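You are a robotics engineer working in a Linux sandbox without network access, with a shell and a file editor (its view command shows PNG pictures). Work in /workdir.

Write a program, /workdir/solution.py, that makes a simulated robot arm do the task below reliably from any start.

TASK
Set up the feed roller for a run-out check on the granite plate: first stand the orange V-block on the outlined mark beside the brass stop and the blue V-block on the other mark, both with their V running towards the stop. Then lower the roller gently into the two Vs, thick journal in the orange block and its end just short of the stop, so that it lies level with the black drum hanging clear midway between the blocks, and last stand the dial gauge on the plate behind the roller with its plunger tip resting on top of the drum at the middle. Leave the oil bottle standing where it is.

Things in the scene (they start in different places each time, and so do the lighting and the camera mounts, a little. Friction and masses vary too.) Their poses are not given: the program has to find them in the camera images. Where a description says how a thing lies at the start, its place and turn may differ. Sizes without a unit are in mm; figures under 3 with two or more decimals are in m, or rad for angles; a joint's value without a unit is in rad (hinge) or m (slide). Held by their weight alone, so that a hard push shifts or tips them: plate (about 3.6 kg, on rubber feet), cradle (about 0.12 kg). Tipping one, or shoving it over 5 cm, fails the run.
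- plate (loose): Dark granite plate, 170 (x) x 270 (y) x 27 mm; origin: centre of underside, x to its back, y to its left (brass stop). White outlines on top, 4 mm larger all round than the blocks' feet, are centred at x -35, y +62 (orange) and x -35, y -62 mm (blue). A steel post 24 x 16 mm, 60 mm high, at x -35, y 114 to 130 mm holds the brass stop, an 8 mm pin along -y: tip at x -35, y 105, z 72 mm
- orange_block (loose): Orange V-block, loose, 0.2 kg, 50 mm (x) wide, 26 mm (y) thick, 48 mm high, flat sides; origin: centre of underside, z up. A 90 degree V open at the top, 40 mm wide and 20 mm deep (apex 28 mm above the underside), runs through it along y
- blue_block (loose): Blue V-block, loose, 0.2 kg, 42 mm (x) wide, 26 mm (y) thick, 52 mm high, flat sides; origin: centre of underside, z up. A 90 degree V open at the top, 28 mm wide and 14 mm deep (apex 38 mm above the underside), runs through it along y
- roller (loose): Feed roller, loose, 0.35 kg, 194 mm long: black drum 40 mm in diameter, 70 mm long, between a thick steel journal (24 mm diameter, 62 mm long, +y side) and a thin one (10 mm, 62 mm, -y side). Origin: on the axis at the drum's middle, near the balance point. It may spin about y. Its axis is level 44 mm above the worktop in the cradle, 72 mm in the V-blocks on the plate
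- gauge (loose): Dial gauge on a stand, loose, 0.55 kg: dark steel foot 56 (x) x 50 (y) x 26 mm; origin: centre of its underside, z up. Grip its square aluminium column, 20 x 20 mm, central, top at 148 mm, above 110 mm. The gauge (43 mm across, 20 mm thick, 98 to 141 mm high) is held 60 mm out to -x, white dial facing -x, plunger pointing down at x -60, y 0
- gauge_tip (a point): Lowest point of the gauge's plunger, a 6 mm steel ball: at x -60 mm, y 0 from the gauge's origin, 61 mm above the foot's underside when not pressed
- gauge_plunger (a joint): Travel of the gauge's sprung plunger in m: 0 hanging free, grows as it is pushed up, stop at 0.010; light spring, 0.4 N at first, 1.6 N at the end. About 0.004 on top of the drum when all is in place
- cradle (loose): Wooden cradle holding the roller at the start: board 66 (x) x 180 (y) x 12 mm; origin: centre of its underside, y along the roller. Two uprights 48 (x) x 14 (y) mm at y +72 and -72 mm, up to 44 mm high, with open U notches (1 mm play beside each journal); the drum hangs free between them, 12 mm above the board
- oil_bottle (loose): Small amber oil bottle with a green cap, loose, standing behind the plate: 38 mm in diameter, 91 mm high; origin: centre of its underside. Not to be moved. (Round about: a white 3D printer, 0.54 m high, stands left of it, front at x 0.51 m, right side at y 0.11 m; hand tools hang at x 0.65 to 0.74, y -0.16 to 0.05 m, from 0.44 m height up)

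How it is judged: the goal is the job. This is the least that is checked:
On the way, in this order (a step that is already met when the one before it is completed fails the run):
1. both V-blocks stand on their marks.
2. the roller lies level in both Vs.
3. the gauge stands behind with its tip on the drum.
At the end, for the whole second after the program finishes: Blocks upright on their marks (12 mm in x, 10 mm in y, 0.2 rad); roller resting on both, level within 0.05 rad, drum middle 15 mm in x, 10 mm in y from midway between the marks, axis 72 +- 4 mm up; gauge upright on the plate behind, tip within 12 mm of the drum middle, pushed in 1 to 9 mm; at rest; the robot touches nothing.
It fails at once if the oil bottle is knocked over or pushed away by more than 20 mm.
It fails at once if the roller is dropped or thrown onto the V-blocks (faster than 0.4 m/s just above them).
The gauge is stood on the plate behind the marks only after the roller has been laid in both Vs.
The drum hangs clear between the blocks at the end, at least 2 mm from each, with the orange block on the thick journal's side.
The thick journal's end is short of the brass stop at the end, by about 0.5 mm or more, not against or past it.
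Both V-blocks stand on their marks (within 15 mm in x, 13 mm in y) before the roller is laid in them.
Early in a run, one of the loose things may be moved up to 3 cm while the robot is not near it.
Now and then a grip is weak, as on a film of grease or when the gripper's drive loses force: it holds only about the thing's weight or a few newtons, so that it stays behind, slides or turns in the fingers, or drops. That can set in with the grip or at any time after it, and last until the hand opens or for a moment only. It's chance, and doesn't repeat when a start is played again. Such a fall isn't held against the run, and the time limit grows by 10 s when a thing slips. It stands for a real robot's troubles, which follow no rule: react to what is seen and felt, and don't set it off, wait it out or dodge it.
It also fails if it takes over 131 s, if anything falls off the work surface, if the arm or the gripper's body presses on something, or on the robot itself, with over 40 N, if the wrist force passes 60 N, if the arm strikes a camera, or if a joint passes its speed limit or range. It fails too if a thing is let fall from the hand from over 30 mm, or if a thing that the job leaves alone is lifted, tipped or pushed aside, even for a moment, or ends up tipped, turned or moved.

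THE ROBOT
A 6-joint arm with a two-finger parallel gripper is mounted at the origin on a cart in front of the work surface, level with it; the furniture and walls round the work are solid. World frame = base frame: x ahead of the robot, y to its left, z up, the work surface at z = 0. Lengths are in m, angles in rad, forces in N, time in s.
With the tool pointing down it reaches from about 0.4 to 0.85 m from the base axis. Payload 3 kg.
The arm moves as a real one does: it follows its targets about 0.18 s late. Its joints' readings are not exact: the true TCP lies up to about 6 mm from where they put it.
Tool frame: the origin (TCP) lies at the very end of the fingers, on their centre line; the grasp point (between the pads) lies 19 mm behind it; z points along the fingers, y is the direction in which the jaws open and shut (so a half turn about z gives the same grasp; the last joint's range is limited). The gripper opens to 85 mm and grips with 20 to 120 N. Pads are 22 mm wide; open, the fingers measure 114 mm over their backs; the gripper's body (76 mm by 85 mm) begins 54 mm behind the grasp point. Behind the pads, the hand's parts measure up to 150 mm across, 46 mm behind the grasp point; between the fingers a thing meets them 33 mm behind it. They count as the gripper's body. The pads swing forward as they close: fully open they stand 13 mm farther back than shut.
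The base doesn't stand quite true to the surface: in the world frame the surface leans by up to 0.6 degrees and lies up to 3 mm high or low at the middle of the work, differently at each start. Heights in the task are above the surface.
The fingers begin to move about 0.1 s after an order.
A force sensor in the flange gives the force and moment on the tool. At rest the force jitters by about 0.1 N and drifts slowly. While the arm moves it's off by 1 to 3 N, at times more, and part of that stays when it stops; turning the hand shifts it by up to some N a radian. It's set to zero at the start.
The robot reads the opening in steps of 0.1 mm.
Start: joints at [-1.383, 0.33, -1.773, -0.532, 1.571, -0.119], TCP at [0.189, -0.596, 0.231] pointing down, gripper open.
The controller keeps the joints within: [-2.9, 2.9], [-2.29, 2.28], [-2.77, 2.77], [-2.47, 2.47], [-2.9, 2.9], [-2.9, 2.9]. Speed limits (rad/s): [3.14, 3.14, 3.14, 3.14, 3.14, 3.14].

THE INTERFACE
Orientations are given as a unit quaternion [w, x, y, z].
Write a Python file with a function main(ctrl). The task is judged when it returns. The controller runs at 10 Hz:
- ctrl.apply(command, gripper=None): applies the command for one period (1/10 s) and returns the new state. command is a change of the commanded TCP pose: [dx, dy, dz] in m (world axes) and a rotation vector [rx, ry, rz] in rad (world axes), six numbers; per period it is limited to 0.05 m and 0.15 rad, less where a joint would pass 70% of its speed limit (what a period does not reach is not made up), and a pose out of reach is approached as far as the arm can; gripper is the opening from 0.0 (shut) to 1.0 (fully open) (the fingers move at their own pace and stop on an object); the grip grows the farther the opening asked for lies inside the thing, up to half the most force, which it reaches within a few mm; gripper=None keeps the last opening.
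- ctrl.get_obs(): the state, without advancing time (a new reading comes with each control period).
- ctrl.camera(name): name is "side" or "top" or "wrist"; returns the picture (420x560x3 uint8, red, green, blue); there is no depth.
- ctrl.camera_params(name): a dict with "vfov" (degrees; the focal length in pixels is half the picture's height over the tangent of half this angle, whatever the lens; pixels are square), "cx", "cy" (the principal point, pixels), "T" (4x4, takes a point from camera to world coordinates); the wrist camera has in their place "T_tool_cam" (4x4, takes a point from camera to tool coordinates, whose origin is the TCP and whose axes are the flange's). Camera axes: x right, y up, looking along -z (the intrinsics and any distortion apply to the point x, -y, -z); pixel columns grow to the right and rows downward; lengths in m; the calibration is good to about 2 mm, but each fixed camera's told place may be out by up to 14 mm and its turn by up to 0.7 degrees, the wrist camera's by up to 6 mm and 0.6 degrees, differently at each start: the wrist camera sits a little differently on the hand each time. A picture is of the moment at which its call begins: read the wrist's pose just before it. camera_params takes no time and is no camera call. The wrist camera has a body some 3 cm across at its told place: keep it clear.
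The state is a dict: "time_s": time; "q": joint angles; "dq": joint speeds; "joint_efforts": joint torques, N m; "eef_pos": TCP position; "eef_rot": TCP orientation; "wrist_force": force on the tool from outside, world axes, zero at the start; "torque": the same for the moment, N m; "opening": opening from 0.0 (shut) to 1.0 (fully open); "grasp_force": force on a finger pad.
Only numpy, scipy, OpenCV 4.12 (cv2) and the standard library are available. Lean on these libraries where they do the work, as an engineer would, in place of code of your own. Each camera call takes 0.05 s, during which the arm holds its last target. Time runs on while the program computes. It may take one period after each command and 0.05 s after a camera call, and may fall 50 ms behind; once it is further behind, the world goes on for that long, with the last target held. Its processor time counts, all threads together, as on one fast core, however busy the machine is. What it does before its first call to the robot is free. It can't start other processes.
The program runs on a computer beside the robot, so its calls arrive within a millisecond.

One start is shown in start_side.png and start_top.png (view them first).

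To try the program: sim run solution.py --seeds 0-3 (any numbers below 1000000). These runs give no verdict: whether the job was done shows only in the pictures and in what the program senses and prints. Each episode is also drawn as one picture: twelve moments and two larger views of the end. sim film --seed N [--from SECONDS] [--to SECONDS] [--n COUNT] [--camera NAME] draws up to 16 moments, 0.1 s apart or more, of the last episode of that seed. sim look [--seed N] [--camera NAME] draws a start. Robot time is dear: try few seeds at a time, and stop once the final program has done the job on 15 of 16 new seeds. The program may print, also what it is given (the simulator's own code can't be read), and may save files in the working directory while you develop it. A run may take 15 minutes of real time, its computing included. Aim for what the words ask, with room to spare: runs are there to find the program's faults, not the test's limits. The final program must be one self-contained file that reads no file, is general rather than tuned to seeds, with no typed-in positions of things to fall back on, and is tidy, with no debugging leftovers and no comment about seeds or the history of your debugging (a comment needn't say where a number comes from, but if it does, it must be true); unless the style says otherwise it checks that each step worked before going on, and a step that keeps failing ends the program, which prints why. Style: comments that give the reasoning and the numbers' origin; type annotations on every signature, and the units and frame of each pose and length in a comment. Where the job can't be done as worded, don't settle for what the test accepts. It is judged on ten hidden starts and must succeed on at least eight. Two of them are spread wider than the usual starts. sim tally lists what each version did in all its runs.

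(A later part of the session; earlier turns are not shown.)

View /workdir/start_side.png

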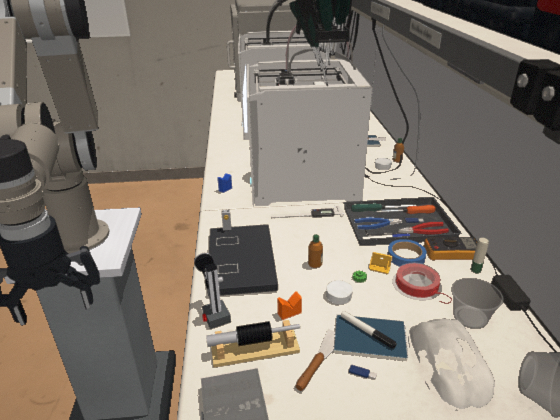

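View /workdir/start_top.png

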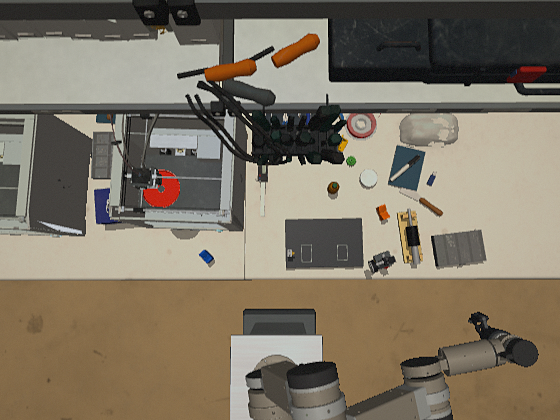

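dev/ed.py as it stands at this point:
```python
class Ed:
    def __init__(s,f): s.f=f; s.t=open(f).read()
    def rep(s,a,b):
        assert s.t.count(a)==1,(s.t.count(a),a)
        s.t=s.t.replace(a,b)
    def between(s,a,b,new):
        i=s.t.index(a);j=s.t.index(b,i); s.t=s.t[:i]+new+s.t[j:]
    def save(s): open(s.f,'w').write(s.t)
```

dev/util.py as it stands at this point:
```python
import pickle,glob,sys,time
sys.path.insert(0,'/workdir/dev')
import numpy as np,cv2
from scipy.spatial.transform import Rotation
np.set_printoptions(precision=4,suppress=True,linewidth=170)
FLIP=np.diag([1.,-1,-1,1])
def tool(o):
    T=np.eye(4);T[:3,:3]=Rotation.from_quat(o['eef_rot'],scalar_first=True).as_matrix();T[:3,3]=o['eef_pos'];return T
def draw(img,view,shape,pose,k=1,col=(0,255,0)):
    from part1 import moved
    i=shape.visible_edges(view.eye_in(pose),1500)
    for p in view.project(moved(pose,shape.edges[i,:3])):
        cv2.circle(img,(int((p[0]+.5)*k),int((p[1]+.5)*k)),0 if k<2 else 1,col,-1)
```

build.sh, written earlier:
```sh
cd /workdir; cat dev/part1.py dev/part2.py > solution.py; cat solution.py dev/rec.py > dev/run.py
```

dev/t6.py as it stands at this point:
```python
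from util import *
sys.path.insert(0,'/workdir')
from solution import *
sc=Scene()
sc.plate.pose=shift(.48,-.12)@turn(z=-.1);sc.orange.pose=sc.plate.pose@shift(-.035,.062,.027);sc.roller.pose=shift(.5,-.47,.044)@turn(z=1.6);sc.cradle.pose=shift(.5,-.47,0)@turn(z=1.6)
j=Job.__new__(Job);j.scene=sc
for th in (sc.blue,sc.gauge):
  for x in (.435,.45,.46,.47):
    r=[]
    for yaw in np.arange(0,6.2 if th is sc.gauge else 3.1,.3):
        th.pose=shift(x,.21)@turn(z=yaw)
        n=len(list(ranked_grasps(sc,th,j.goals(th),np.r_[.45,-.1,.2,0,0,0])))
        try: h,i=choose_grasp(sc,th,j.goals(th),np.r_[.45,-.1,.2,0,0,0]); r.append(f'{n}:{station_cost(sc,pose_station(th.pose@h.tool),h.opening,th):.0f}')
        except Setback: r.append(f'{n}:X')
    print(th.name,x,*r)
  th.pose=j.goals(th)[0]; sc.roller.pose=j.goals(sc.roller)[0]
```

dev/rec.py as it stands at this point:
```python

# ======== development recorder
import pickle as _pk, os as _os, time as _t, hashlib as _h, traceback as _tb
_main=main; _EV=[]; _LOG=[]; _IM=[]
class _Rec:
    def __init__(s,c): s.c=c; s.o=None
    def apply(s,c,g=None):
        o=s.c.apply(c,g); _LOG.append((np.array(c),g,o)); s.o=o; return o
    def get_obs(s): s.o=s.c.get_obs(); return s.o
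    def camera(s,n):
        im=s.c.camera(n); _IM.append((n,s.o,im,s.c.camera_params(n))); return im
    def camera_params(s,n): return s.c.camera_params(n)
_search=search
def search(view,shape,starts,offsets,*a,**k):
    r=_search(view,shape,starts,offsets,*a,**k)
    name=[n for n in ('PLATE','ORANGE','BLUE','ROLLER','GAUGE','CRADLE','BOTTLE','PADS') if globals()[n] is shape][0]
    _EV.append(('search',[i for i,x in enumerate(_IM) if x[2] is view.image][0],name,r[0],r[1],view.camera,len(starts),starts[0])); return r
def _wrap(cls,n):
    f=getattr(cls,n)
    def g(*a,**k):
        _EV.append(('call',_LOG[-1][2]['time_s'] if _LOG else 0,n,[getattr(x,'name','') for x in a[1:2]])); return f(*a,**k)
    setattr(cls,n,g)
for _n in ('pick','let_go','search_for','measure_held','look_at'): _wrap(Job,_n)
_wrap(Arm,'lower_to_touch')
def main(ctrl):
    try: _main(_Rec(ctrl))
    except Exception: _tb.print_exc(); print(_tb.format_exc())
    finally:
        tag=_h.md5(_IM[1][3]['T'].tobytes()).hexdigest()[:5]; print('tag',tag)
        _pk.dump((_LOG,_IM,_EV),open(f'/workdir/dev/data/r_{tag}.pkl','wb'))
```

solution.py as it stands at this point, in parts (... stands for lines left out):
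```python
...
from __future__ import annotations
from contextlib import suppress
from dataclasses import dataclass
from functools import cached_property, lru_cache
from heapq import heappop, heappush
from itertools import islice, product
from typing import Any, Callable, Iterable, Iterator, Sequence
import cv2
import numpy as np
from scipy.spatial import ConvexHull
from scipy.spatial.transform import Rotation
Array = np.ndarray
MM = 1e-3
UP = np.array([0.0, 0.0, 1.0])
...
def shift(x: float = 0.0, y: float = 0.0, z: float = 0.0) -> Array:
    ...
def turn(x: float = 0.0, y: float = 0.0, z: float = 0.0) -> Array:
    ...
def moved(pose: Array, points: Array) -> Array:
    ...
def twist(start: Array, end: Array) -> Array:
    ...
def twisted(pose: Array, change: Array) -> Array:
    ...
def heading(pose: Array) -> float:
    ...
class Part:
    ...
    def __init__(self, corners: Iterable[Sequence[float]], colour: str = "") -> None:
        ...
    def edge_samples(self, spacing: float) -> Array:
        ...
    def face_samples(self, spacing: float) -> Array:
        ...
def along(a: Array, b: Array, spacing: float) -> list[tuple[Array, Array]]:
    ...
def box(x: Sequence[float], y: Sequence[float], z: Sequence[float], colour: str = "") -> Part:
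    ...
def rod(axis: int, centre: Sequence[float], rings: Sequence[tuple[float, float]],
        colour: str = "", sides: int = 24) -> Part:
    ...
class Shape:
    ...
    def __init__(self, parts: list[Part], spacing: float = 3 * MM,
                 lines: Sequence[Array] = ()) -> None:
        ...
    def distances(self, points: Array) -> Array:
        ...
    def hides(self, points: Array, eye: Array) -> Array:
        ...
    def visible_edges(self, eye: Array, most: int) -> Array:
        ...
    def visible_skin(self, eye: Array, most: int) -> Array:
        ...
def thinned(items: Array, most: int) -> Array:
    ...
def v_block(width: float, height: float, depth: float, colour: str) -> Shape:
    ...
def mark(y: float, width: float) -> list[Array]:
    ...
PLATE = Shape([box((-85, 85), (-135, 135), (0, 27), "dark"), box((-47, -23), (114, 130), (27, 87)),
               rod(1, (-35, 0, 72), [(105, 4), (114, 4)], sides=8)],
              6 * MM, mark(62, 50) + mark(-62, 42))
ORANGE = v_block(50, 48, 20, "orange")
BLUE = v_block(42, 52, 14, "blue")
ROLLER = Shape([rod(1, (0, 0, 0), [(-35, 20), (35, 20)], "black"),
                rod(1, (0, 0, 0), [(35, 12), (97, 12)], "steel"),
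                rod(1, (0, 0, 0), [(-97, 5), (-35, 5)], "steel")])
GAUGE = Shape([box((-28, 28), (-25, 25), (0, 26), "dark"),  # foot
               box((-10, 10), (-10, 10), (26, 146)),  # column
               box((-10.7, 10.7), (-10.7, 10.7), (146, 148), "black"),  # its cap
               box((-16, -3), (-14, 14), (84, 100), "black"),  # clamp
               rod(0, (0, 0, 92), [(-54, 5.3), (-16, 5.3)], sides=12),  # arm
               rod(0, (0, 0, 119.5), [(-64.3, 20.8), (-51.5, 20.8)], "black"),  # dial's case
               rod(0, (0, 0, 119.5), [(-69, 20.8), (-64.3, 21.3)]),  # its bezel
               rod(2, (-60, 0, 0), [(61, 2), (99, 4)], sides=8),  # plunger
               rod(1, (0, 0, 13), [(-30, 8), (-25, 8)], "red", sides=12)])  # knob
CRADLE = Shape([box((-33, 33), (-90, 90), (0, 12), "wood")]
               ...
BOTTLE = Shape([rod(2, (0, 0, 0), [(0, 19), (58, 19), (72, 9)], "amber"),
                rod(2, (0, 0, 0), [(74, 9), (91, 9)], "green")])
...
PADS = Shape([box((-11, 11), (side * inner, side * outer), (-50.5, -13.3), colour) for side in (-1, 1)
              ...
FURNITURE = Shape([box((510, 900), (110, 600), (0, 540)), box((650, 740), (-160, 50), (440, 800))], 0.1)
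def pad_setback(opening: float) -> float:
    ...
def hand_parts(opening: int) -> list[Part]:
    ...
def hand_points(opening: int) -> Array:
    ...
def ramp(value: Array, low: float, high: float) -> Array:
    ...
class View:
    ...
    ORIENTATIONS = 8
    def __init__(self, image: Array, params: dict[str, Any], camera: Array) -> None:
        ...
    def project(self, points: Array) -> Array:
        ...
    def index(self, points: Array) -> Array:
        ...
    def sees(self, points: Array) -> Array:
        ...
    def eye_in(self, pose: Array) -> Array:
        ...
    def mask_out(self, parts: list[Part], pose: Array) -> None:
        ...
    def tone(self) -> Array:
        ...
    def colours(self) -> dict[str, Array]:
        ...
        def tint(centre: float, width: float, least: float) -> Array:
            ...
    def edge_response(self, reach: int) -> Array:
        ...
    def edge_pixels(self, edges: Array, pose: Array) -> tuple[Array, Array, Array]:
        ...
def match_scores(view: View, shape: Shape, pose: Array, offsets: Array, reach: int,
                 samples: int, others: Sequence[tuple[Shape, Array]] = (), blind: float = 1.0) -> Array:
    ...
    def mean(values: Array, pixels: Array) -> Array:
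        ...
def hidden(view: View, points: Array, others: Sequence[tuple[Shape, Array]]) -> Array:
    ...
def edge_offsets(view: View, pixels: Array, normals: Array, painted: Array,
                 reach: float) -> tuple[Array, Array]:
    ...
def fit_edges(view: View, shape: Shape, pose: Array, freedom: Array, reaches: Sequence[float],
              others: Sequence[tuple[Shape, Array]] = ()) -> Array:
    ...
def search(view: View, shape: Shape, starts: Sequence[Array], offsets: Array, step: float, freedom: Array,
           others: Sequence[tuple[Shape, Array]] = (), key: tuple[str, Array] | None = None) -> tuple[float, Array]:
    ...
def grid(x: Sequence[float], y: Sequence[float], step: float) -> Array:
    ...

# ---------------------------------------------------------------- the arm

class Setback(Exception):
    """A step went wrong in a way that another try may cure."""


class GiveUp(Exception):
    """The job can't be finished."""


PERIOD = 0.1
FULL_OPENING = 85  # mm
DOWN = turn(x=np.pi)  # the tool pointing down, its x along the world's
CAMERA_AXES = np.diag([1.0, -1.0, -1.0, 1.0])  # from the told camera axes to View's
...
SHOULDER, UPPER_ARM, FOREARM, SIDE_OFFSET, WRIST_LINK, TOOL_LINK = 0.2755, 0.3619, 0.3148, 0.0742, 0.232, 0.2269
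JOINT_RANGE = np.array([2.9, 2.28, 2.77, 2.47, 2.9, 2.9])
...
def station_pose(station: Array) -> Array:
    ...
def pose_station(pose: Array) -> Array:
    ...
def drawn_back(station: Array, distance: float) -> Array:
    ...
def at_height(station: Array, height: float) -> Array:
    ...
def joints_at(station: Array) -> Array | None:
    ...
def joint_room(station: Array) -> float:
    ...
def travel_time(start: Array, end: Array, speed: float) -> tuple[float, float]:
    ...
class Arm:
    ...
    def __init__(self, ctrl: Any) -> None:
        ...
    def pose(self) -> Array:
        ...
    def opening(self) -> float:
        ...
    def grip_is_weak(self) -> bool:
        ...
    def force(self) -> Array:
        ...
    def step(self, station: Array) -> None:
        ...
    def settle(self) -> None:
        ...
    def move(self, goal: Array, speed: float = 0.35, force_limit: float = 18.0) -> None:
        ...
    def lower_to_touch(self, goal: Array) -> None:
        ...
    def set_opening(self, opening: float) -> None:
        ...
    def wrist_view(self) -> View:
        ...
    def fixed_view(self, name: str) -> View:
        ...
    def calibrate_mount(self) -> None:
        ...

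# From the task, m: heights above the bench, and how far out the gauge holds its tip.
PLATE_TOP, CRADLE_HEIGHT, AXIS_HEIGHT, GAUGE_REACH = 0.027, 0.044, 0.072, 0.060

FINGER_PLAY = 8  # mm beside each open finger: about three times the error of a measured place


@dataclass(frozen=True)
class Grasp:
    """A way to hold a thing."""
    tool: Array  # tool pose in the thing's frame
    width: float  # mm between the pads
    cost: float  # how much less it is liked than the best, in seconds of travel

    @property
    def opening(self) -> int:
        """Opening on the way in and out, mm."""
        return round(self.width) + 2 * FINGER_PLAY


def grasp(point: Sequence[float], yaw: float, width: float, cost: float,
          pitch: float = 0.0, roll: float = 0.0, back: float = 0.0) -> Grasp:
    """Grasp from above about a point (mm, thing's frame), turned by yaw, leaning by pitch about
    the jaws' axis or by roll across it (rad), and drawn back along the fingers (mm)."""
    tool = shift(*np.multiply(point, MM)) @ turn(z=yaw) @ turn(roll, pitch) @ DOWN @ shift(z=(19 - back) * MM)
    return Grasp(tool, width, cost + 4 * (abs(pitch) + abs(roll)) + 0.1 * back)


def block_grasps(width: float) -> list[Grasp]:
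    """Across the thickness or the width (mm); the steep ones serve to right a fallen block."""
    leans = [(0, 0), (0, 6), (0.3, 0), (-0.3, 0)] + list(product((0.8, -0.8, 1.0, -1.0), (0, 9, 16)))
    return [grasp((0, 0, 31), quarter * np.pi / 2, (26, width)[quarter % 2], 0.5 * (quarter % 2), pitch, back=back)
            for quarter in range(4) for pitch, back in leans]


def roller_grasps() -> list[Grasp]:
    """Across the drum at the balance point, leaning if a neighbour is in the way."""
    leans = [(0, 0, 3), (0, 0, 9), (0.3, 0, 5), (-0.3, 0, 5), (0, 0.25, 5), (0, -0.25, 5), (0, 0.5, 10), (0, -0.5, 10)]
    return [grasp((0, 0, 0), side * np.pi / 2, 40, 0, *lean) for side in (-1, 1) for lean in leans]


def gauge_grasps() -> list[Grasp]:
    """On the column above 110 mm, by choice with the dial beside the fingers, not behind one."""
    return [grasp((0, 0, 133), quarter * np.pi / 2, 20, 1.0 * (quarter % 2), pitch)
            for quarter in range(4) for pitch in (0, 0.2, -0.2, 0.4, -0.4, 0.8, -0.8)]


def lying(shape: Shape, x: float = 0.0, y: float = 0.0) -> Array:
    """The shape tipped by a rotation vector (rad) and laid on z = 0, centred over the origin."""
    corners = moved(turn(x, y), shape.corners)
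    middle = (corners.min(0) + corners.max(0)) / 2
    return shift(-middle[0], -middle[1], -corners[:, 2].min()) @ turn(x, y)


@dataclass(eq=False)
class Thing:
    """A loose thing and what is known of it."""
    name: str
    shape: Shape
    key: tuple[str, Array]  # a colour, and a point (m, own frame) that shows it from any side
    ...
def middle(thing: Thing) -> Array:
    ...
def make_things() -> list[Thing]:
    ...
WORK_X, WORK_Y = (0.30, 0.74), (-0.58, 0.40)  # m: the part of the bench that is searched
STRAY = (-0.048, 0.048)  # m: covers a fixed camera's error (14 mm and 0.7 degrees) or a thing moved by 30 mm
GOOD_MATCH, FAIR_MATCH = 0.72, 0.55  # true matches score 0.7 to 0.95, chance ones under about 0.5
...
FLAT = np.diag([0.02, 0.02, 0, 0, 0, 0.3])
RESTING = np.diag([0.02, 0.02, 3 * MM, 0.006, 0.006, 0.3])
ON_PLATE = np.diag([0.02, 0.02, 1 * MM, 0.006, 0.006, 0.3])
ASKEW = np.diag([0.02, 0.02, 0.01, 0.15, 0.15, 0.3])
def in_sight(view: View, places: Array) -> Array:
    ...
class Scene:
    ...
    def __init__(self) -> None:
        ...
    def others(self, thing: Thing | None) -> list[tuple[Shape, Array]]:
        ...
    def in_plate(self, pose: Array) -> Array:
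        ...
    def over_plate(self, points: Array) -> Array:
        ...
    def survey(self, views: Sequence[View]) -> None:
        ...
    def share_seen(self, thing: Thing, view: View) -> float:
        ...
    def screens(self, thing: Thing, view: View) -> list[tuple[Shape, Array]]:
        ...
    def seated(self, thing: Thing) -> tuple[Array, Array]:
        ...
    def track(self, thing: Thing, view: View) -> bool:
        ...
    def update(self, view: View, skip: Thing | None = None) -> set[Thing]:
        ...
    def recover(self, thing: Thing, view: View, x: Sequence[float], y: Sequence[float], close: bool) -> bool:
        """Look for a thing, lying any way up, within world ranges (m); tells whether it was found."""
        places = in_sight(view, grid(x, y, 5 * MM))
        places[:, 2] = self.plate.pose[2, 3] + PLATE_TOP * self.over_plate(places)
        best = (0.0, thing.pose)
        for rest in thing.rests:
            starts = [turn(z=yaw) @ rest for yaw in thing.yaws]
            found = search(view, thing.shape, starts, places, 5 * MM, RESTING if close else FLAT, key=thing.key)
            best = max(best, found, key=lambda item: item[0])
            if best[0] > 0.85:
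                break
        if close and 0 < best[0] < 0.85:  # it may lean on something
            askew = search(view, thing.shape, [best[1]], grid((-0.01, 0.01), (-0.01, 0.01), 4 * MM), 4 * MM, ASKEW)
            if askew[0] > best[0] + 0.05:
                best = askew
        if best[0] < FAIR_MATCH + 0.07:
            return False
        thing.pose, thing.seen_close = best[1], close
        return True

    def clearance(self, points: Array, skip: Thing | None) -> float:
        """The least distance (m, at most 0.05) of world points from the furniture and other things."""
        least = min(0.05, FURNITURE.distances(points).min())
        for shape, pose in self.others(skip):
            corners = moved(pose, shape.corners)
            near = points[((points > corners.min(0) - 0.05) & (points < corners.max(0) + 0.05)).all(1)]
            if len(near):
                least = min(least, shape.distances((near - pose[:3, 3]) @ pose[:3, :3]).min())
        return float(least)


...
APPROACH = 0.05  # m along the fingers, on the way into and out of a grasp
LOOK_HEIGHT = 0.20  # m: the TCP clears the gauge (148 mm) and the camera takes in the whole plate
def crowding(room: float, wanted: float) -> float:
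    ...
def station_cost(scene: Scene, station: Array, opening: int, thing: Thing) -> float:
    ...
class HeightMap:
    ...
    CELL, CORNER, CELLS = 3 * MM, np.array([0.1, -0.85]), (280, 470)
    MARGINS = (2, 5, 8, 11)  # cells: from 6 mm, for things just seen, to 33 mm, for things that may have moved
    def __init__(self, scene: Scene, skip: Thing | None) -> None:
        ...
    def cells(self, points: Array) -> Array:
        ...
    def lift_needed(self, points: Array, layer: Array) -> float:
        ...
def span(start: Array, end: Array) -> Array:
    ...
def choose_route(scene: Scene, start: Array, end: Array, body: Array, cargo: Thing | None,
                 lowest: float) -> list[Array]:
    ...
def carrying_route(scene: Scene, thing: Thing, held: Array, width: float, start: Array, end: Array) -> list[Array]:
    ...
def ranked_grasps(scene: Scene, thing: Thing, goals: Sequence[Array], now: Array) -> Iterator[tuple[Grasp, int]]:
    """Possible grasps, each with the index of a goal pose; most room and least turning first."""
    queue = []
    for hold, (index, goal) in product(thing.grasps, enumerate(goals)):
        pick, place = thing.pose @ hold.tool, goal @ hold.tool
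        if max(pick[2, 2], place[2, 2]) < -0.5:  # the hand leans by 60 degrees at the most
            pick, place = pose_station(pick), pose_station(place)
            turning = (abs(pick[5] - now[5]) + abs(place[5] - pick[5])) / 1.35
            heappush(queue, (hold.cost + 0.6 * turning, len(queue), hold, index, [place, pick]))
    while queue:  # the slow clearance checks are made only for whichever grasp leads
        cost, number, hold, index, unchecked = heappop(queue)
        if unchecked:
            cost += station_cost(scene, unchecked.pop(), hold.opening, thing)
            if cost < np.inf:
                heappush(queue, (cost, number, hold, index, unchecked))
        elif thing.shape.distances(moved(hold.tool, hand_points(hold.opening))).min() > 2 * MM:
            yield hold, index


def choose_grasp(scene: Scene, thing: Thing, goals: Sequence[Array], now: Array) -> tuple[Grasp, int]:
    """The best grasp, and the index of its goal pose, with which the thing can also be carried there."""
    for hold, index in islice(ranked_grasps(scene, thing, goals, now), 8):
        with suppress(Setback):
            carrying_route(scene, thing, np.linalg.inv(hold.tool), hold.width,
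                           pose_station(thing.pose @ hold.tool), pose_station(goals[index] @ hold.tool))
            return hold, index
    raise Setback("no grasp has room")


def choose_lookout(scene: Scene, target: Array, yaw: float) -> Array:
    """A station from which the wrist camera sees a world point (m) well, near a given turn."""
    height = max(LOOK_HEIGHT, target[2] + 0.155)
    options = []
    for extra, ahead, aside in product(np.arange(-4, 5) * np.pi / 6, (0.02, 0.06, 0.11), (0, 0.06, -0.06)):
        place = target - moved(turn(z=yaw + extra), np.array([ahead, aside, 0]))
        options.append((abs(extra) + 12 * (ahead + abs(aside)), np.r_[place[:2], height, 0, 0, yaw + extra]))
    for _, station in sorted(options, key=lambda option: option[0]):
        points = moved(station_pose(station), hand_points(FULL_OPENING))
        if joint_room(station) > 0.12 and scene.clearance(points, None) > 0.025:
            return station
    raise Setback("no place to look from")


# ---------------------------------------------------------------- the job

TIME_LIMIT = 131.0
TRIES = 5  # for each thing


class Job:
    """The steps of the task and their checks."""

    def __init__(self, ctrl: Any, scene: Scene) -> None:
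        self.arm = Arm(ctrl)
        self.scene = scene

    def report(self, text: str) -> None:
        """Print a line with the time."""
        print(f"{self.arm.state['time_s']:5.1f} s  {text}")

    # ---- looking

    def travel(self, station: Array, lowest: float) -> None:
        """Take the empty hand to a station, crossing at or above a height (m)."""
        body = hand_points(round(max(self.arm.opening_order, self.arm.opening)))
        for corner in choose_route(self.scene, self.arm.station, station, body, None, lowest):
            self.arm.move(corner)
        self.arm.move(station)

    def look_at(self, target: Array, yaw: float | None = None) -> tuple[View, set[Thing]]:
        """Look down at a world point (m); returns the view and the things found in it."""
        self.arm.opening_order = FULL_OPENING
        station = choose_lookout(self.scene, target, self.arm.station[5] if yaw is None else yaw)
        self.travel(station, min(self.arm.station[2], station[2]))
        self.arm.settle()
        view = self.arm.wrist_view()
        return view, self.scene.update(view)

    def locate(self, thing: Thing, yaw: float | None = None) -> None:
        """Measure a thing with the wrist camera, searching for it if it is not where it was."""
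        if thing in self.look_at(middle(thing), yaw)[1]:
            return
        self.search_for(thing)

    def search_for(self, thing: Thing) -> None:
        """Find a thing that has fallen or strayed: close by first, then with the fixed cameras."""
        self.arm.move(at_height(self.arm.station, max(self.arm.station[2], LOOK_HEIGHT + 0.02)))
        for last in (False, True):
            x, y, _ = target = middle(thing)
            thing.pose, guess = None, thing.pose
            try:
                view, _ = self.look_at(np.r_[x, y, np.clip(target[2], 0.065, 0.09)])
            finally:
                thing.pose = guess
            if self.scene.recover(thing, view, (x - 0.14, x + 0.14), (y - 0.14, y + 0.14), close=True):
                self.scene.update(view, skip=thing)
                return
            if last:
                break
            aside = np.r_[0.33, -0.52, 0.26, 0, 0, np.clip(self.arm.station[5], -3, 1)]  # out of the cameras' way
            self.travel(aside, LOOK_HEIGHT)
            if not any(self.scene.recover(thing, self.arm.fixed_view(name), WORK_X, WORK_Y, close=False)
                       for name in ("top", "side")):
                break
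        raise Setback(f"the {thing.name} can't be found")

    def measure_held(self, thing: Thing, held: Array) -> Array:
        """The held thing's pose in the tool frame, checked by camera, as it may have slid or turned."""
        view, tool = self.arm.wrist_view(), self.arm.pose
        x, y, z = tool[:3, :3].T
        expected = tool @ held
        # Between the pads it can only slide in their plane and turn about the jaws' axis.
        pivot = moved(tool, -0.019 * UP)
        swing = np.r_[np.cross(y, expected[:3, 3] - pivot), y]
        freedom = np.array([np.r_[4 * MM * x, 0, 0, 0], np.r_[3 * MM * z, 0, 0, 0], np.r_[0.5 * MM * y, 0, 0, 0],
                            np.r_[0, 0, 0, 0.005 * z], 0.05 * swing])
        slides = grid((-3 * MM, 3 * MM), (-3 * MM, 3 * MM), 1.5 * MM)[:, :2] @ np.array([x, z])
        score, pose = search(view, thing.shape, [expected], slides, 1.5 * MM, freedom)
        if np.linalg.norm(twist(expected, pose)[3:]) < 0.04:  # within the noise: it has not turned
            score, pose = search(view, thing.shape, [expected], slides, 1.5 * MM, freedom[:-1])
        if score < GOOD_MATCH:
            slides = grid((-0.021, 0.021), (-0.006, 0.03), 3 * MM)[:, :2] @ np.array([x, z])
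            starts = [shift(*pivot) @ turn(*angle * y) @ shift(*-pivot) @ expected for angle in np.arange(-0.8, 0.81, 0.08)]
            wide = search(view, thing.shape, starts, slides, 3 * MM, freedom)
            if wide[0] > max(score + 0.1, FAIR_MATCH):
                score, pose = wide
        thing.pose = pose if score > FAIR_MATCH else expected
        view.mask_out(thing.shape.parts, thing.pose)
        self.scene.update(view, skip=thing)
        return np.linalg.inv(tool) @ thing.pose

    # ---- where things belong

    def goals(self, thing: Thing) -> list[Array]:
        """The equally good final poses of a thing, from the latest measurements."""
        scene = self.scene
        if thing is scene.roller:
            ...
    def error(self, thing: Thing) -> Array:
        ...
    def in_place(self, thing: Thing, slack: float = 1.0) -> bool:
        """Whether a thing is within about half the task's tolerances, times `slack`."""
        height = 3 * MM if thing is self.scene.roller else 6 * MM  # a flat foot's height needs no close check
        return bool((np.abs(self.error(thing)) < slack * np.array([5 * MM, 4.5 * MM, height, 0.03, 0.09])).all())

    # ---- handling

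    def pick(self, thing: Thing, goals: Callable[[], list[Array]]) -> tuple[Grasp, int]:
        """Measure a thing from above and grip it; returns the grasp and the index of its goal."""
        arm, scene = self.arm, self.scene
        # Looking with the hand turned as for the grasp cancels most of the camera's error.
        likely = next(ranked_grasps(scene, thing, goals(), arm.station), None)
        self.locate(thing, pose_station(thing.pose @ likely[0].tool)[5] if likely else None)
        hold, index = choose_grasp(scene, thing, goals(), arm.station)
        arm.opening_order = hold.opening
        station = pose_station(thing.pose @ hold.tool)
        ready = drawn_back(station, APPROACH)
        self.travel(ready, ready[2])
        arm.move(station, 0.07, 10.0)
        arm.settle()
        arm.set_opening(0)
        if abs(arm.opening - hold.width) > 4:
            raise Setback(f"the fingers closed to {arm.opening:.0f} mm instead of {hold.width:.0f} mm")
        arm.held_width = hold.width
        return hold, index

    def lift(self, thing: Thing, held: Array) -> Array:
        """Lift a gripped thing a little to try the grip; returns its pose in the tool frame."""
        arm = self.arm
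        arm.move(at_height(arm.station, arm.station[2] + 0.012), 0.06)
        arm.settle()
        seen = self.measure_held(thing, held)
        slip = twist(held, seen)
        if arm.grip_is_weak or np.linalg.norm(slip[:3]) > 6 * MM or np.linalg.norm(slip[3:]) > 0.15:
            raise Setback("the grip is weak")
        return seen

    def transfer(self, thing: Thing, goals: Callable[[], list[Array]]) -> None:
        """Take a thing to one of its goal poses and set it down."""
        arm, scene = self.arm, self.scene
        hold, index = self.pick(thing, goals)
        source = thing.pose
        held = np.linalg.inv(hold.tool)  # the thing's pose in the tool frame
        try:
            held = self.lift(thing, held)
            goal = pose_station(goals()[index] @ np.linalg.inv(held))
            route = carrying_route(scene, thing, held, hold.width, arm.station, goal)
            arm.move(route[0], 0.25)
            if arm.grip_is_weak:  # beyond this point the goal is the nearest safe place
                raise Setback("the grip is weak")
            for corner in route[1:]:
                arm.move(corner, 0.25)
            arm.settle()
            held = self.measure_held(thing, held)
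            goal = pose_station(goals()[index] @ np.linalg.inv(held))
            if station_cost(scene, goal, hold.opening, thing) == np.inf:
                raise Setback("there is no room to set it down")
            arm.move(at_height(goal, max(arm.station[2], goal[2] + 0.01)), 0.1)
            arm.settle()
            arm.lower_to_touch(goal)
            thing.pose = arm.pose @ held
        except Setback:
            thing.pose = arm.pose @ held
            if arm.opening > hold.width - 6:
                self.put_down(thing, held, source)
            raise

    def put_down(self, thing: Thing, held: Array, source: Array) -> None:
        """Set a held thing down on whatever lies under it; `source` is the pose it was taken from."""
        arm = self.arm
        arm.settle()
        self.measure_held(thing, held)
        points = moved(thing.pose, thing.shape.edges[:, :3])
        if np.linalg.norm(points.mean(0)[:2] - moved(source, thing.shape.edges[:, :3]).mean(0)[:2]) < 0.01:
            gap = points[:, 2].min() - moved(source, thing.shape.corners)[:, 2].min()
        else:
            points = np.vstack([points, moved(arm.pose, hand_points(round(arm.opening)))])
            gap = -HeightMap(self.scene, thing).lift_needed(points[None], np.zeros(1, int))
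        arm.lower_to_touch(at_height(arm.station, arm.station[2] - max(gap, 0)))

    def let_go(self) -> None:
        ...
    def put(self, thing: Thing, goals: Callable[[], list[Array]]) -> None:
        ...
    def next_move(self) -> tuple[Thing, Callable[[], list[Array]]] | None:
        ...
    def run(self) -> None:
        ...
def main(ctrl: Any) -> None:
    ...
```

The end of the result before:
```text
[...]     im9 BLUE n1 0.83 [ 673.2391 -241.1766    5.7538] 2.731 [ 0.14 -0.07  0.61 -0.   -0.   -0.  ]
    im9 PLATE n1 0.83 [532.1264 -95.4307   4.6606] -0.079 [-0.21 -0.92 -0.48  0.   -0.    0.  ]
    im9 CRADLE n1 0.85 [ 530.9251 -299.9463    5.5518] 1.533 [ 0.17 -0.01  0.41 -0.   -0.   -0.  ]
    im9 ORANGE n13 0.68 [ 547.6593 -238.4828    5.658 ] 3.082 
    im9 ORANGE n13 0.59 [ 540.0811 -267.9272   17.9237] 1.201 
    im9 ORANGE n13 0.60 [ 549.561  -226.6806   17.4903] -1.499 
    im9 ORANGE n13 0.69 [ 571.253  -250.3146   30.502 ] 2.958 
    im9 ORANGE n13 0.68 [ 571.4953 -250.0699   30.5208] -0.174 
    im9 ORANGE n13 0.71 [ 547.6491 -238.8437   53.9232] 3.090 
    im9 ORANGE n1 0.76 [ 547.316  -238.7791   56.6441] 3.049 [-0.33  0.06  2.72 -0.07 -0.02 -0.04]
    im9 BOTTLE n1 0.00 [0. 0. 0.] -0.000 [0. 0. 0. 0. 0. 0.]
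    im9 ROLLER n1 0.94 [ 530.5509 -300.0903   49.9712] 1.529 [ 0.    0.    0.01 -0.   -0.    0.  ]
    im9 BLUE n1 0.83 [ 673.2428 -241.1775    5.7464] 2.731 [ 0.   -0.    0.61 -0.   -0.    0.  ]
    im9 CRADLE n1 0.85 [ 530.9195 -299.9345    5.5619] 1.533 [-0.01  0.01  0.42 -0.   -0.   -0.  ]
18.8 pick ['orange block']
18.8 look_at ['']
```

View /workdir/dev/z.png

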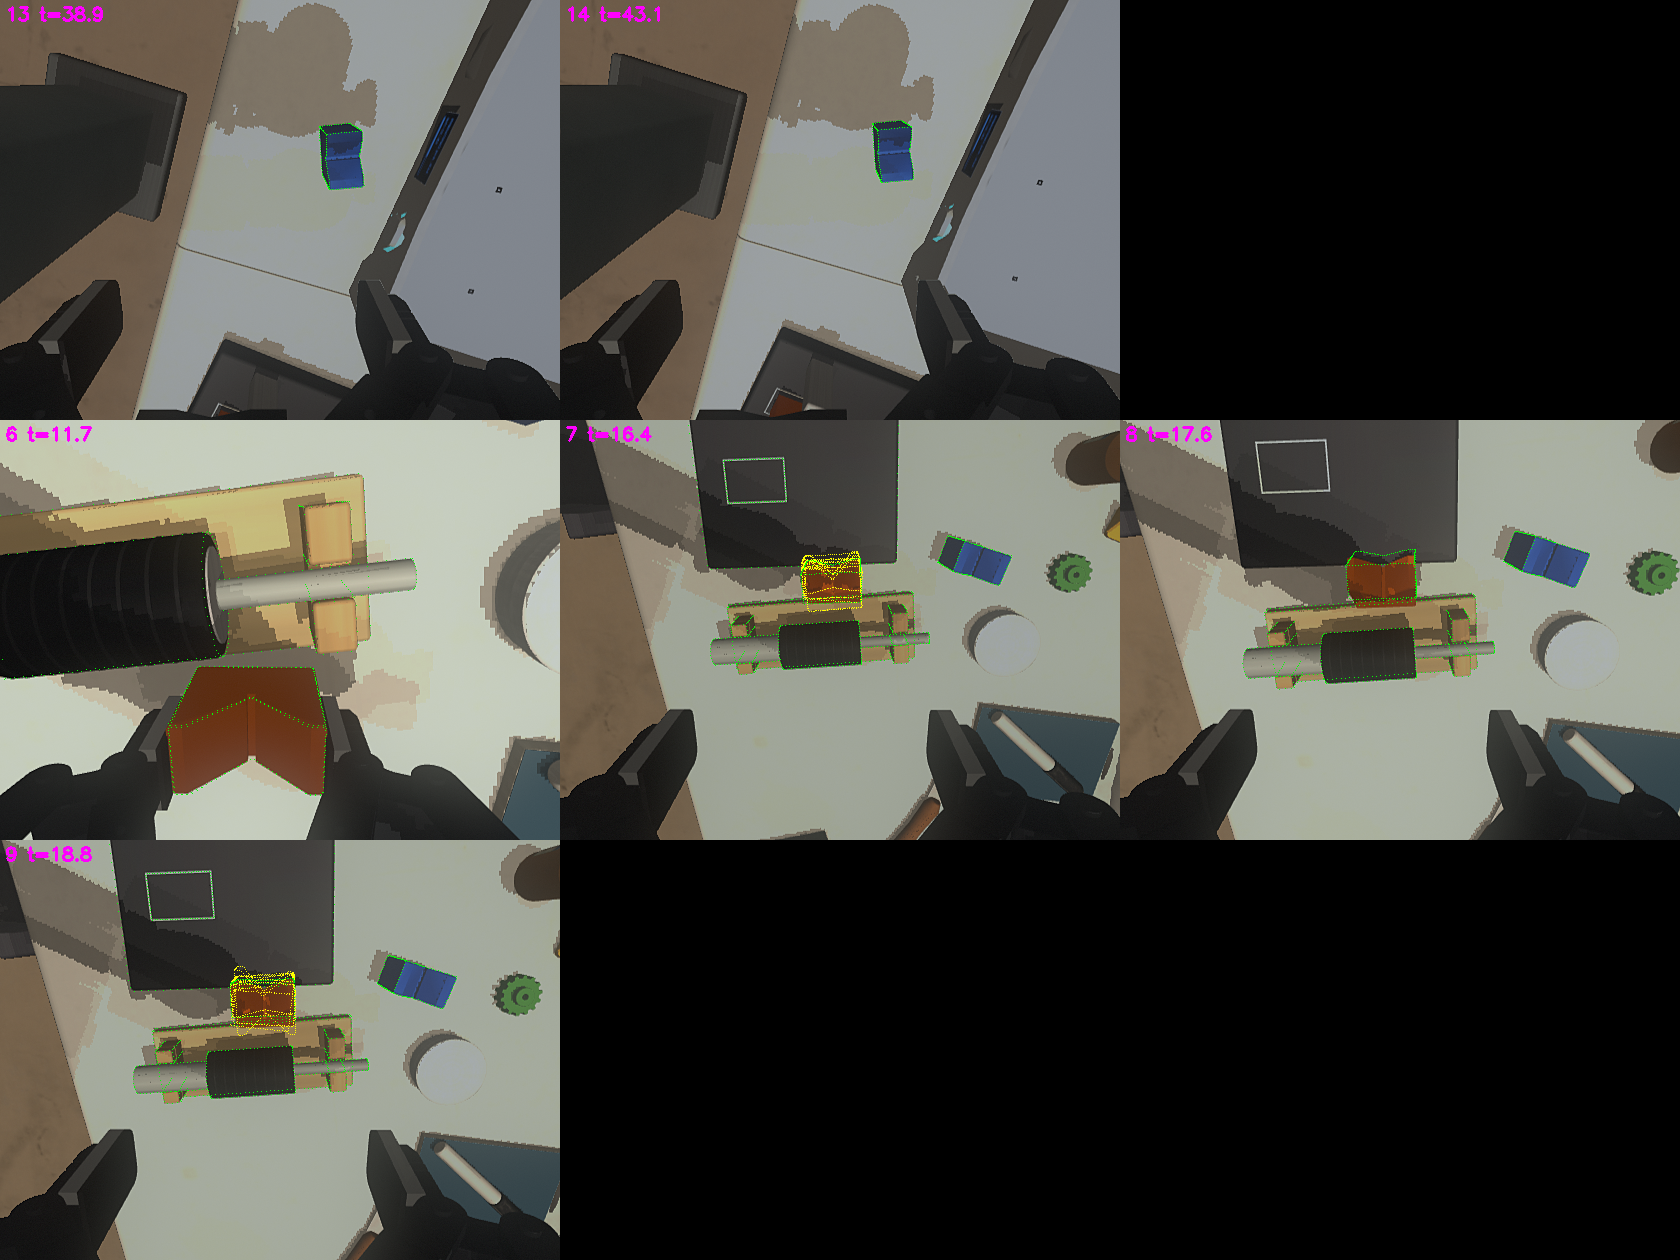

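```bash
cd /workdir; python3 - <<'E'
import sys;sys.path.insert(0,'dev')
from ed import Ed
e=Ed('dev/part2.py')
e.between('@dataclass(frozen=True)','def lying','''@dataclass(frozen=True)
class Grasp:
    """A way to hold a thing."""
    tool: Array  # tool pose in the thing's frame, once it is held
    entry: Array  # the same before the fingers close and turn the thing square to the pads
    width: float  # mm between the pads
    cost: float  # how much less it is liked than the best, in seconds of travel

    @property
    def opening(self) -> int:
        """Opening on the way in and out, mm."""
        return round(self.width) + 2 * FINGER_PLAY


def grasp(point: Sequence[float], yaw: float, width: float, cost: float,
          pitch: float = 0.0, roll: float = 0.0, back: float = 0.0, skew: float = 0.0) -> Grasp:
    """Grasp from above about a point (mm, thing's frame), turned by yaw, leaning by pitch about
    the jaws' axis or by roll across it (rad), and drawn back along the fingers (mm).

    A skew (rad) brings the hand in askew, which bridges the gap in the last joint's range."""
    tool = shift(*np.multiply(point, MM)) @ turn(z=yaw) @ turn(roll, pitch) @ DOWN @ shift(z=(19 - back) * MM)
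    return Grasp(tool, turn(z=skew) @ tool, width, cost + 4 * (abs(pitch) + abs(roll)) + 0.1 * back + 20 * abs(skew))


def block_grasps(width: float) -> list[Grasp]:
    """Across the thickness or the width (mm); the steep ones serve to right a fallen block."""
    ways = [(0, 6, 0), *product((0, 0.25, -0.25), (0,), (0, 0.22, -0.22)),
            *product((0.55, -0.55, 0.8, -0.8, 1.0, -1.0), (0, 9, 16), (0,))]
    return [grasp((0, 0, 31), quarter * np.pi / 2, (26, width)[quarter % 2], 0.5 * (quarter % 2), pitch, 0, back, skew)
            for quarter in range(4) for pitch, back, skew in ways]


def roller_grasps() -> list[Grasp]:
    """Across the drum at the balance point, leaning if a neighbour is in the way."""
    leans = [(0, 0, 3), (0, 0, 9), (0.3, 0, 5), (-0.3, 0, 5), (0, 0.25, 5), (0, -0.25, 5), (0, 0.5, 10), (0, -0.5, 10)]
    return [grasp((0, 0, 0), side * np.pi / 2, 40, 0, *lean) for side in (-1, 1) for lean in leans]


def gauge_grasps() -> list[Grasp]:
    """On the column above 110 mm, by choice with the dial beside the fingers, not behind one."""
    ways = [*product((0, 0.2, -0.2, 0.4, -0.4), (0,), (0, 0.22, -0.22)),
            *product((0.55, -0.55, 0.8, -0.8, 1.0, -1.0), (0, 9), (0,))]
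    return [grasp((0, 0, 133), quarter * np.pi / 2, 20, 1.0 * (quarter % 2), pitch, 0, back, skew)
            for quarter in range(4) for pitch, back, skew in ways]


''')
e.rep('pick, place = thing.pose @ hold.tool, goal @ hold.tool','pick, place = thing.pose @ hold.entry, goal @ hold.tool')
e.rep('moved(hold.tool, hand_points(hold.opening))','moved(hold.entry, hand_points(hold.opening))')
e.rep('pose_station(thing.pose @ hold.tool), pose_station(goals','pose_station(thing.pose @ hold.entry), pose_station(goals')
e.rep('likely[0].tool','likely[0].entry')
e.rep('station = pose_station(thing.pose @ hold.tool)','station = pose_station(thing.pose @ hold.entry)')
e.rep('''    for hold, index in islice(ranked_grasps(scene, thing, goals, now), 8):''','''    for hold, index in islice(ranked_grasps(scene, thing, goals, now), 5):''')
e.rep('''    raise Setback("no grasp has room")

''','''    raise NoGrasp("no grasp has room")


def staging_poses(scene: Scene, thing: Thing) -> list[Array]:
    """Poses on a free patch of bench nearby, where a thing can be put down to be gripped afresh."""
    places = grid((0.40, 0.56), (-0.48, 0.32), 0.02) + scene.plate.pose[2, 3] * UP  # the uncluttered front strip
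    places = places[np.argsort(np.linalg.norm(places - middle(thing), axis=1))]
    # A block on its head needs two quarter turns; anything else can be stood up at once.
    rests = thing.rests[1:5] if thing.pose[2, 2] < -0.5 else thing.rests[:1]
    ring = np.array([(np.cos(angle), np.sin(angle), 0) for angle in np.arange(16) * np.pi / 8])
    patch = np.vstack([radius * ring + 0.01 * UP for radius in (0, 0.025, 0.05)])
    roomy = [place for place in places if scene.clearance(place + patch, thing) > 0.02
             and FURNITURE.distances(place + patch).min() > 0.045]
    spots = roomy[:1] + [place for place in roomy if np.linalg.norm(place - roomy[0]) > 0.15][:1]
    poses = [shift(*spot) @ turn(z=heading(thing.pose) + quarter * np.pi / 2) @ rest
             for spot, quarter, rest in product(spots, range(4), rests)]
    return [pose for pose in poses if scene.clearance(moved(pose, thing.shape.corners), thing) > 0.015]

''')
e.rep('''class GiveUp''','''class NoGrasp(Setback):
    """No grasp suits both the thing's present pose and its goal."""


class GiveUp''')
e.between('    def pick(','        arm.opening_order = hold.opening','''    def plan(self, thing: Thing, goals: Goals) -> tuple[Grasp, Callable[[], Array]]:
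        """Measure a thing from above; returns a grasp and a function that gives the pose to take it to."""
        arm, scene = self.arm, self.scene
        # Looking with the hand turned as for the grasp cancels most of the camera's error.
        likely = next(ranked_grasps(scene, thing, goals(), arm.station), None)
        self.locate(thing, pose_station(thing.pose @ likely[0].entry)[5] if likely else None)
        try:
            hold, index = choose_grasp(scene, thing, goals(), arm.station)
            return hold, lambda: goals()[index]
        except NoGrasp:
            if thing is scene.roller:  # it would roll away on the bench
                raise
        self.report(f"{thing.name}: no single grasp will do, so it is put down on the way")
        stages = staging_poses(scene, thing)
        hold, index = choose_grasp(scene, thing, stages, arm.station)
        return hold, lambda: stages[index]

    def pick(self, thing: Thing, hold: Grasp) -> None:
        """Grip a thing, and check that it is between the pads."""
        arm = self.arm
''')
e.rep('''        arm.held_width = hold.width
        return hold, index
''','''        arm.held_width = hold.width
''')
e.rep('''        hold, index = self.pick(thing, goals)
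''','''        hold, destination = self.plan(thing, goals)
        self.pick(thing, hold)
''')
e.t=e.t.replace('pose_station(goals()[index] @ np','pose_station(destination() @ np').replace('Callable[[], list[Array]]','Goals')
e.rep('''TRIES = 5  # for each thing
''','''TRIES = 5  # for each thing
Goals = Callable[[], list[Array]]  # gives a thing's equally good goal poses from the latest measurements
''')
e.between('        if close and 0 < best[0] < 0.85:','        if best[0] < FAIR_MATCH + 0.07','''        if close and 0.4 < best[0] < 0.85 and thing.grasps:
            best = max(best, self.slanted(thing, view, best[1]), key=lambda item: item[0])
''')
e.rep('''    def clearance(''','''    def slanted(self, thing: Thing, view: View, rough: Array) -> tuple[float, Array]:
        """Best match (score, pose) of a thing that leans on something, near a rough pose."""
        corners = moved(rough, thing.shape.corners)
        near = grid((-0.02, 0.02), (-0.02, 0.02), 5 * MM) + np.r_[corners.mean(0)[:2], corners[:, 2].min() + 5 * MM]
        found = [search(view, thing.shape, [rough], grid((-0.01, 0.01), (-0.01, 0.01), 5 * MM), 5 * MM, ASKEW)]
        for x, y in ((0.4, 0), (0.8, 0), (1.2, 0), (0, 0.4), (0, 0.8), (0, 1.2)):
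            if thing is not self.roller or 0 < x < 0.5:
                starts = [turn(z=heading(rough) + quarter * np.pi / 2 + extra) @ lying(thing.shape, x, y)
                          for quarter, extra in product(range(4), (-0.2, 0, 0.2))]
                found.append(search(view, thing.shape, starts, near, 5 * MM, ASKEW))
        score, pose = max(found, key=lambda item: item[0])
        return score - 0.04, pose  # more freedom always fits a little better

    def clearance(''')
e.save()
E
sed -i "s/('pick','let_go'/('plan','pick','let_go'/" dev/rec.py; sh dev/build.sh
python3 - <<'E'
s=open('/workdir/dev/t6.py').read()
s=s.replace("except Setback: r.append(f'{n}:X')","""except Setback:
            t=time.process_time()
            try: choose_grasp(sc,th,staging_poses(sc,th),np.r_[.45,-.1,.2,0,0,0]); r.append(f'S{time.process_time()-t:.1f}')
            except Setback: r.append(f'{n}:X')""").replace("(.435,.45,.46,.47)","(.445,.46,.475)")
open('/workdir/dev/t6.py','w').write(s)
E
OMP_NUM_THREADS=1 python3 dev/t6.py
cat > dev/t9.py <<'E'
from util import *
sys.path.insert(0,'/workdir')
from solution import *
log,IM,EV=pickle.load(open(f'dev/data/r_34c4c.pkl','rb'))
for i in (7,8,9):
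    e=[x for x in EV if x[0]=='search' and x[1]==i][0]; v=View(IM[i][2],IM[i][3],e[5]); sc=Scene(); sc.plate.pose=shift(.532,-.095,.0046)@turn(z=-.079)
    t=time.process_time();print(sc.recover(sc.orange,v,(.4,.7),(-.4,-.1),True),sc.orange.pose[:3,2:].T,match_scores(v,ORANGE,sc.orange.pose,np.zeros((1,3)),1,300),time.process_time()-t)
E
OMP_NUM_THREADS=1 python3 dev/t9.py
```

```text
blue block 0.445 10:3 36:1 50:0 58:0 36:0 10:0 20:inf 26:0 38:0 36:0 23:0
blue block 0.46 10:3 2:X 30:0 38:0 21:0 8:0 4:inf S0.5 18:0 14:1 8:0
blue block 0.475 4:4 0:X 0:X 18:8 14:1 2:3 2:inf S0.9 S0.9 8:0 2:8
gauge 0.445 13:0 14:4 26:0 29:0 25:0 15:0 10:3 15:15 25:0 17:0 6:0 12:inf 20:0 29:0 22:0 20:0 10:0 16:0 28:0 30:0 34:0
gauge 0.46 10:1 4:7 13:2 18:0 11:0 9:0 5:6 11:4 12:1 7:4 3:0 2:inf S0.7 17:0 14:0 12:0 5:3 4:inf 16:0 15:0 11:0
gauge 0.475 7:2 2:24 2:5 5:8 7:0 7:0 3:inf 3:8 S1.0 2:1 1:18 1:inf 0:X S1.0 10:2 8:4 4:6 0:X 2:10 5:4 8:5
True [[ 0.0103  0.4988  0.8666]
 [ 0.5473 -0.2592  0.0121]] [0.8912] 0.30933076899999995
True [[ 0.0027  0.5109  0.8597]
 [ 0.5474 -0.2591  0.0125]] [0.9162] 0.31640537199999996
True [[ 0.0128  0.5014  0.8651]
 [ 0.5471 -0.2593  0.0116]] [0.9008] 0.3171814230000001
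```

```bash
cd /workdir; python3 - <<'E'
import sys;sys.path.insert(0,'dev')
from ed import Ed
e=Ed('dev/part2.py')
e.between('@dataclass(frozen=True)','    width: float  # mm between','''@dataclass(frozen=True)
class Grasp:
    """A way to hold a thing."""
    tool: Array  # tool pose in the thing's frame, with the pads flat on it
    skew: float  # rad about the thing's z by which the hand comes in askew
''')
e.rep('''        return round(self.width) + 2 * FINGER_PLAY
''','''        return round(self.width) + 2 * FINGER_PLAY

    @property
    def entry(self) -> Array:
        """Tool pose in the thing's frame before the fingers close."""
        return turn(z=self.skew) @ self.tool
''')
e.rep('Grasp(tool, turn(z=skew) @ tool, width','Grasp(tool, skew, width')
e.rep('product((0, 0.25, -0.25), (0,), (0, 0.22, -0.22))','product((0, 0.2, -0.2, 0.4, -0.4), (0,), (0, 0.25, -0.25))')
e.rep('product((0, 0.2, -0.2, 0.4, -0.4), (0,), (0, 0.22, -0.22))','product((0, 0.2, -0.2, 0.4, -0.4), (0,), (0, 0.25, -0.25))')
e.between('    def measure_held','    # ---- where things belong','''    def measure_held(self, thing: Thing, hold: Grasp, held: Array) -> Array:
        """The held thing's pose in the tool frame, checked by camera, as it may have slid or turned."""
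        view, tool = self.arm.wrist_view(), self.arm.pose
        x, y, z = tool[:3, :3].T
        expected = tool @ held
        pivot = moved(tool, -0.019 * UP)
        # Between the pads it can only slide in their plane and swing about the jaws' axis;
        # gripped askew, it may also be anywhere between jammed on its edges and square.
        spins = np.linspace(-1, 1, 7) * hold.skew if hold.skew else [0.0]
        freedom = np.array([np.r_[4 * MM * x, 0, 0, 0], np.r_[3 * MM * z, 0, 0, 0], np.r_[0.5 * MM * y, 0, 0, 0],
                            np.r_[0, 0, 0, expected[:3, 2] * (0.05 if hold.skew else 0.005)],
                            0.05 * np.r_[np.cross(y, expected[:3, 3] - pivot), y]])
        starts = [expected @ turn(z=spin) for spin in spins]
        slides = grid((-3 * MM, 3 * MM), (-3 * MM, 3 * MM), 1.5 * MM)[:, :2] @ np.array([x, z])
        score, pose = search(view, thing.shape, starts, slides, 1.5 * MM, freedom)
        if abs(twist(expected, pose)[3:] @ y) < 0.04:  # within the noise: it has not swung
            score, pose = search(view, thing.shape, starts, slides, 1.5 * MM, freedom[:-1])
        if score < GOOD_MATCH:
            slides = grid((-0.021, 0.021), (-0.006, 0.03), 3 * MM)[:, :2] @ np.array([x, z])
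            starts = [shift(*pivot) @ turn(*swing * y) @ shift(*-pivot) @ expected for swing in np.arange(-0.8, 0.81, 0.08)]
            wide = search(view, thing.shape, starts, slides, 3 * MM, freedom)
            if wide[0] > max(score + 0.1, FAIR_MATCH):
                score, pose = wide
        thing.pose = pose if score > FAIR_MATCH else expected
        view.mask_out(thing.shape.parts, thing.pose)
        self.scene.update(view, skip=thing)
        return np.linalg.inv(tool) @ thing.pose

''')
e.rep('if abs(arm.opening - hold.width) > 4:','if not -4 < arm.opening - hold.width < (8 if hold.skew else 4):')
e.between('    def lift(','    def transfer','''    def lift(self, thing: Thing, hold: Grasp) -> Array:
        """Lift a gripped thing a little to try the grip; returns its pose in the tool frame."""
        arm = self.arm
        arm.move(at_height(arm.station, arm.station[2] + 0.012), 0.06)
        arm.settle()
        held = self.measure_held(thing, hold, np.linalg.inv(hold.tool))
        slip = twist(np.eye(4), held @ hold.tool)
        if arm.grip_is_weak or np.linalg.norm(slip[:3]) > 7 * MM or abs(slip[4]) > 0.15:
            raise Setback("the grip is weak")
        return held

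''')
e.rep('held = self.lift(thing, held)','held = self.lift(thing, hold)')
e.rep('''            held = self.measure_held(thing, held)''','''            held = self.measure_held(thing, hold, held)''')
e.rep('self.put_down(thing, held, source)','self.put_down(thing, hold, held, source)')
e.rep('def put_down(self, thing: Thing, held','def put_down(self, thing: Thing, hold: Grasp, held')
e.rep('        self.measure_held(thing, held)','        self.measure_held(thing, hold, held)')
e.save()
E
cat > dev/inj_skew.py <<'E'

_mt=make_things
def make_things():
    T=_mt()
    for t in T:
        if t.name!='roller': t.grasps=[g for g in t.grasps if g.skew]
    return T
E
cat > dev/inj_lay.py <<'E'

# ======== lay things on their side with the program's own moves, then let the job go on
_nm=Job.next_move; _LAY=dict(LAY)
def _next(self):
    m=_nm(self)
    if m and m[0].name in _LAY:
        th=m[0]; k=_LAY.pop(th.name); self.locate(th)
        st=staging_poses(self.scene,th); up=th.rests[0]
        goals=[p@th.rests[r] for p in st for r in k]
        goals=[g for g in goals if self.scene.clearance(moved(g,th.shape.corners),th)>.012]
        print('INJECT lay',th.name,len(goals)); return th,lambda:goals
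    return m
Job.next_move=_next
TIME_LIMIT=1000
E
sh dev/build.sh;  OMP_NUM_THREADS=1 python3 dev/t6.py; cat dev/run.py dev/inj_skew.py > dev/run_s.py; (cat dev/run.py; echo 'LAY={"orange block":[1,2],"blue block":[3,4]}'; cat dev/inj_lay.py) > dev/run_i.py; sim run dev/run_s.py --seeds 15;  sim run dev/run_i.py --seeds 18-19
```

```text
blue block 0.445 20:2 56:1 70:0 76:0 54:0 24:0 32:8 46:1 56:0 54:0 37:0
blue block 0.46 14:4 6:inf 38:1 48:0 29:0 12:0 6:inf 20:6 24:0 22:0 12:0
blue block 0.475 6:4 0:X 0:X 20:8 18:1 6:0 4:inf S1.1 S0.9 10:0 6:0
gauge 0.445 13:0 18:4 24:0 29:0 25:0 15:0 11:3 15:15 25:0 17:0 6:0 12:inf 20:0 28:0 24:0 21:0 10:0 16:0 26:0 29:0 33:0
gauge 0.46 10:1 5:7 13:2 18:0 12:0 9:0 5:6 11:4 12:1 7:4 3:0 2:inf S0.7 16:0 15:0 11:0 5:3 4:inf 15:0 15:0 11:0
gauge 0.475 7:2 1:24 2:5 5:8 7:0 7:0 3:inf 3:8 S1.1 2:1 1:18 1:inf 0:X S1.2 10:2 7:4 4:6 0:X 2:10 5:4 7:5
seed 15: ran (77.03 s, 5.73 s of it while the program computed)
  peaks (forces smoothed over 0.04 s; joint_speed as a share of its limit): {'wrist_N': 15.52, 'joint_speed': 0.54}
  printed:
     20.6 s  orange block is off its place by x -2.5, y -2.7, z 0.1 mm, lean 0.003, turn 0.005 rad
     25.2 s  blue block: no route has room
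     27.8 s  blue block is off its place by x -36.6, y 407.8, z -26.4 mm, lean 0.002, turn -1.028 rad
     47.6 s  blue block is off its place by x 2.2, y -3.3, z 0.8 mm, lean 0.006, turn 0.009 rad
     61.6 s  roller is off its place by x 0.4, y -1.3, z -0.5 mm, lean 0.001, turn -0.002 rad
     75.6 s  gauge is off its place by x 3.3, y -1.7, z 0.4 mm, lean 0.004, turn 0.027 rad
     75.6 s  done: blocks, roller and gauge are in place
    tag dabf6
seed 15 drawn, picture: /workdir/pics/film_23_15.png
1 run
seed 18: ran (101.84 s, 8.34 s of it while the program computed)
  peaks (forces smoothed over 0.04 s; joint_speed as a share of its limit): {'wrist_N': 15.7, 'joint_speed': 0.55}
  printed:
    INJECT lay orange block 16
     11.2 s  orange block: no route has room
     13.7 s  orange block is off its place by x 103.3, y -401.9, z -28.5 mm, lean 0.001, turn -1.204 rad
     30.6 s  orange block is off its place by x -0.4, y -4.4, z 0.4 mm, lean 0.003, turn 0.009 rad
    INJECT lay blue block 16
     50.6 s  blue block is off its place by x -32.0, y 355.5, z -6.3 mm, lean 1.568, turn -0.527 rad
     70.8 s  blue block is off its place by x 1.1, y -0.5, z 0.8 mm, lean 0.005, turn 0.009 rad
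     85.6 s  roller is off its place by x 0.3, y -1.3, z 0.2 mm, lean 0.002, turn 0.004 rad
    100.4 s  gauge is off its place by x -0.5, y -0.1, z -0.1 mm, lean 0.003, turn -0.000 rad
    100.4 s  done: blocks, roller and gauge are in place
    tag 73168
seed 19: ran (111.78 s, 7.73 s of it while the program computed)
  peaks (forces smoothed over 0.04 s; joint_speed as a share of its limit): {'wrist_N': 21.16, 'joint_speed': 0.57}
  printed:
    INJECT lay orange block 16
      9.9 s  orange block: no single grasp will do, so it is put down on the way
     16.6 s  orange block: the grip is weak
     19.2 s  orange block is off its place by x -73.7, y 267.2, z -26.5 mm, lean 0.002, turn -0.561 rad
     28.1 s  orange block: the grip is weak
     30.7 s  orange block is off its place by x -73.5, y 267.3, z -27.4 mm, lean 0.002, turn -0.560 rad
     44.4 s  orange block is off its place by x 1.1, y 0.6, z 0.2 mm, lean 0.002, turn 0.004 rad
    INJECT lay blue block 16
     66.7 s  blue block is off its place by x -48.5, y 245.9, z -5.5 mm, lean 1.571, turn 1.566 rad
     83.5 s  blue block is off its place by x 0.5, y 2.0, z 0.9 mm, lean 0.003, turn 0.047 rad
     95.8 s  roller is off its place by x 0.2, y -1.0, z 0.4 mm, lean 0.003, turn 0.004 rad
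    110.3 s  gauge is off its place by x -0.5, y -0.1, z 0.5 mm, lean 0.003, turn -0.014 rad
    110.3 s  done: blocks, roller and gauge are in place
    tag 88f04
seed 18 drawn, picture: /workdir/pics/film_25_18.png
seed 19 drawn, picture: /workdir/pics/film_25_19.png
2 run
```

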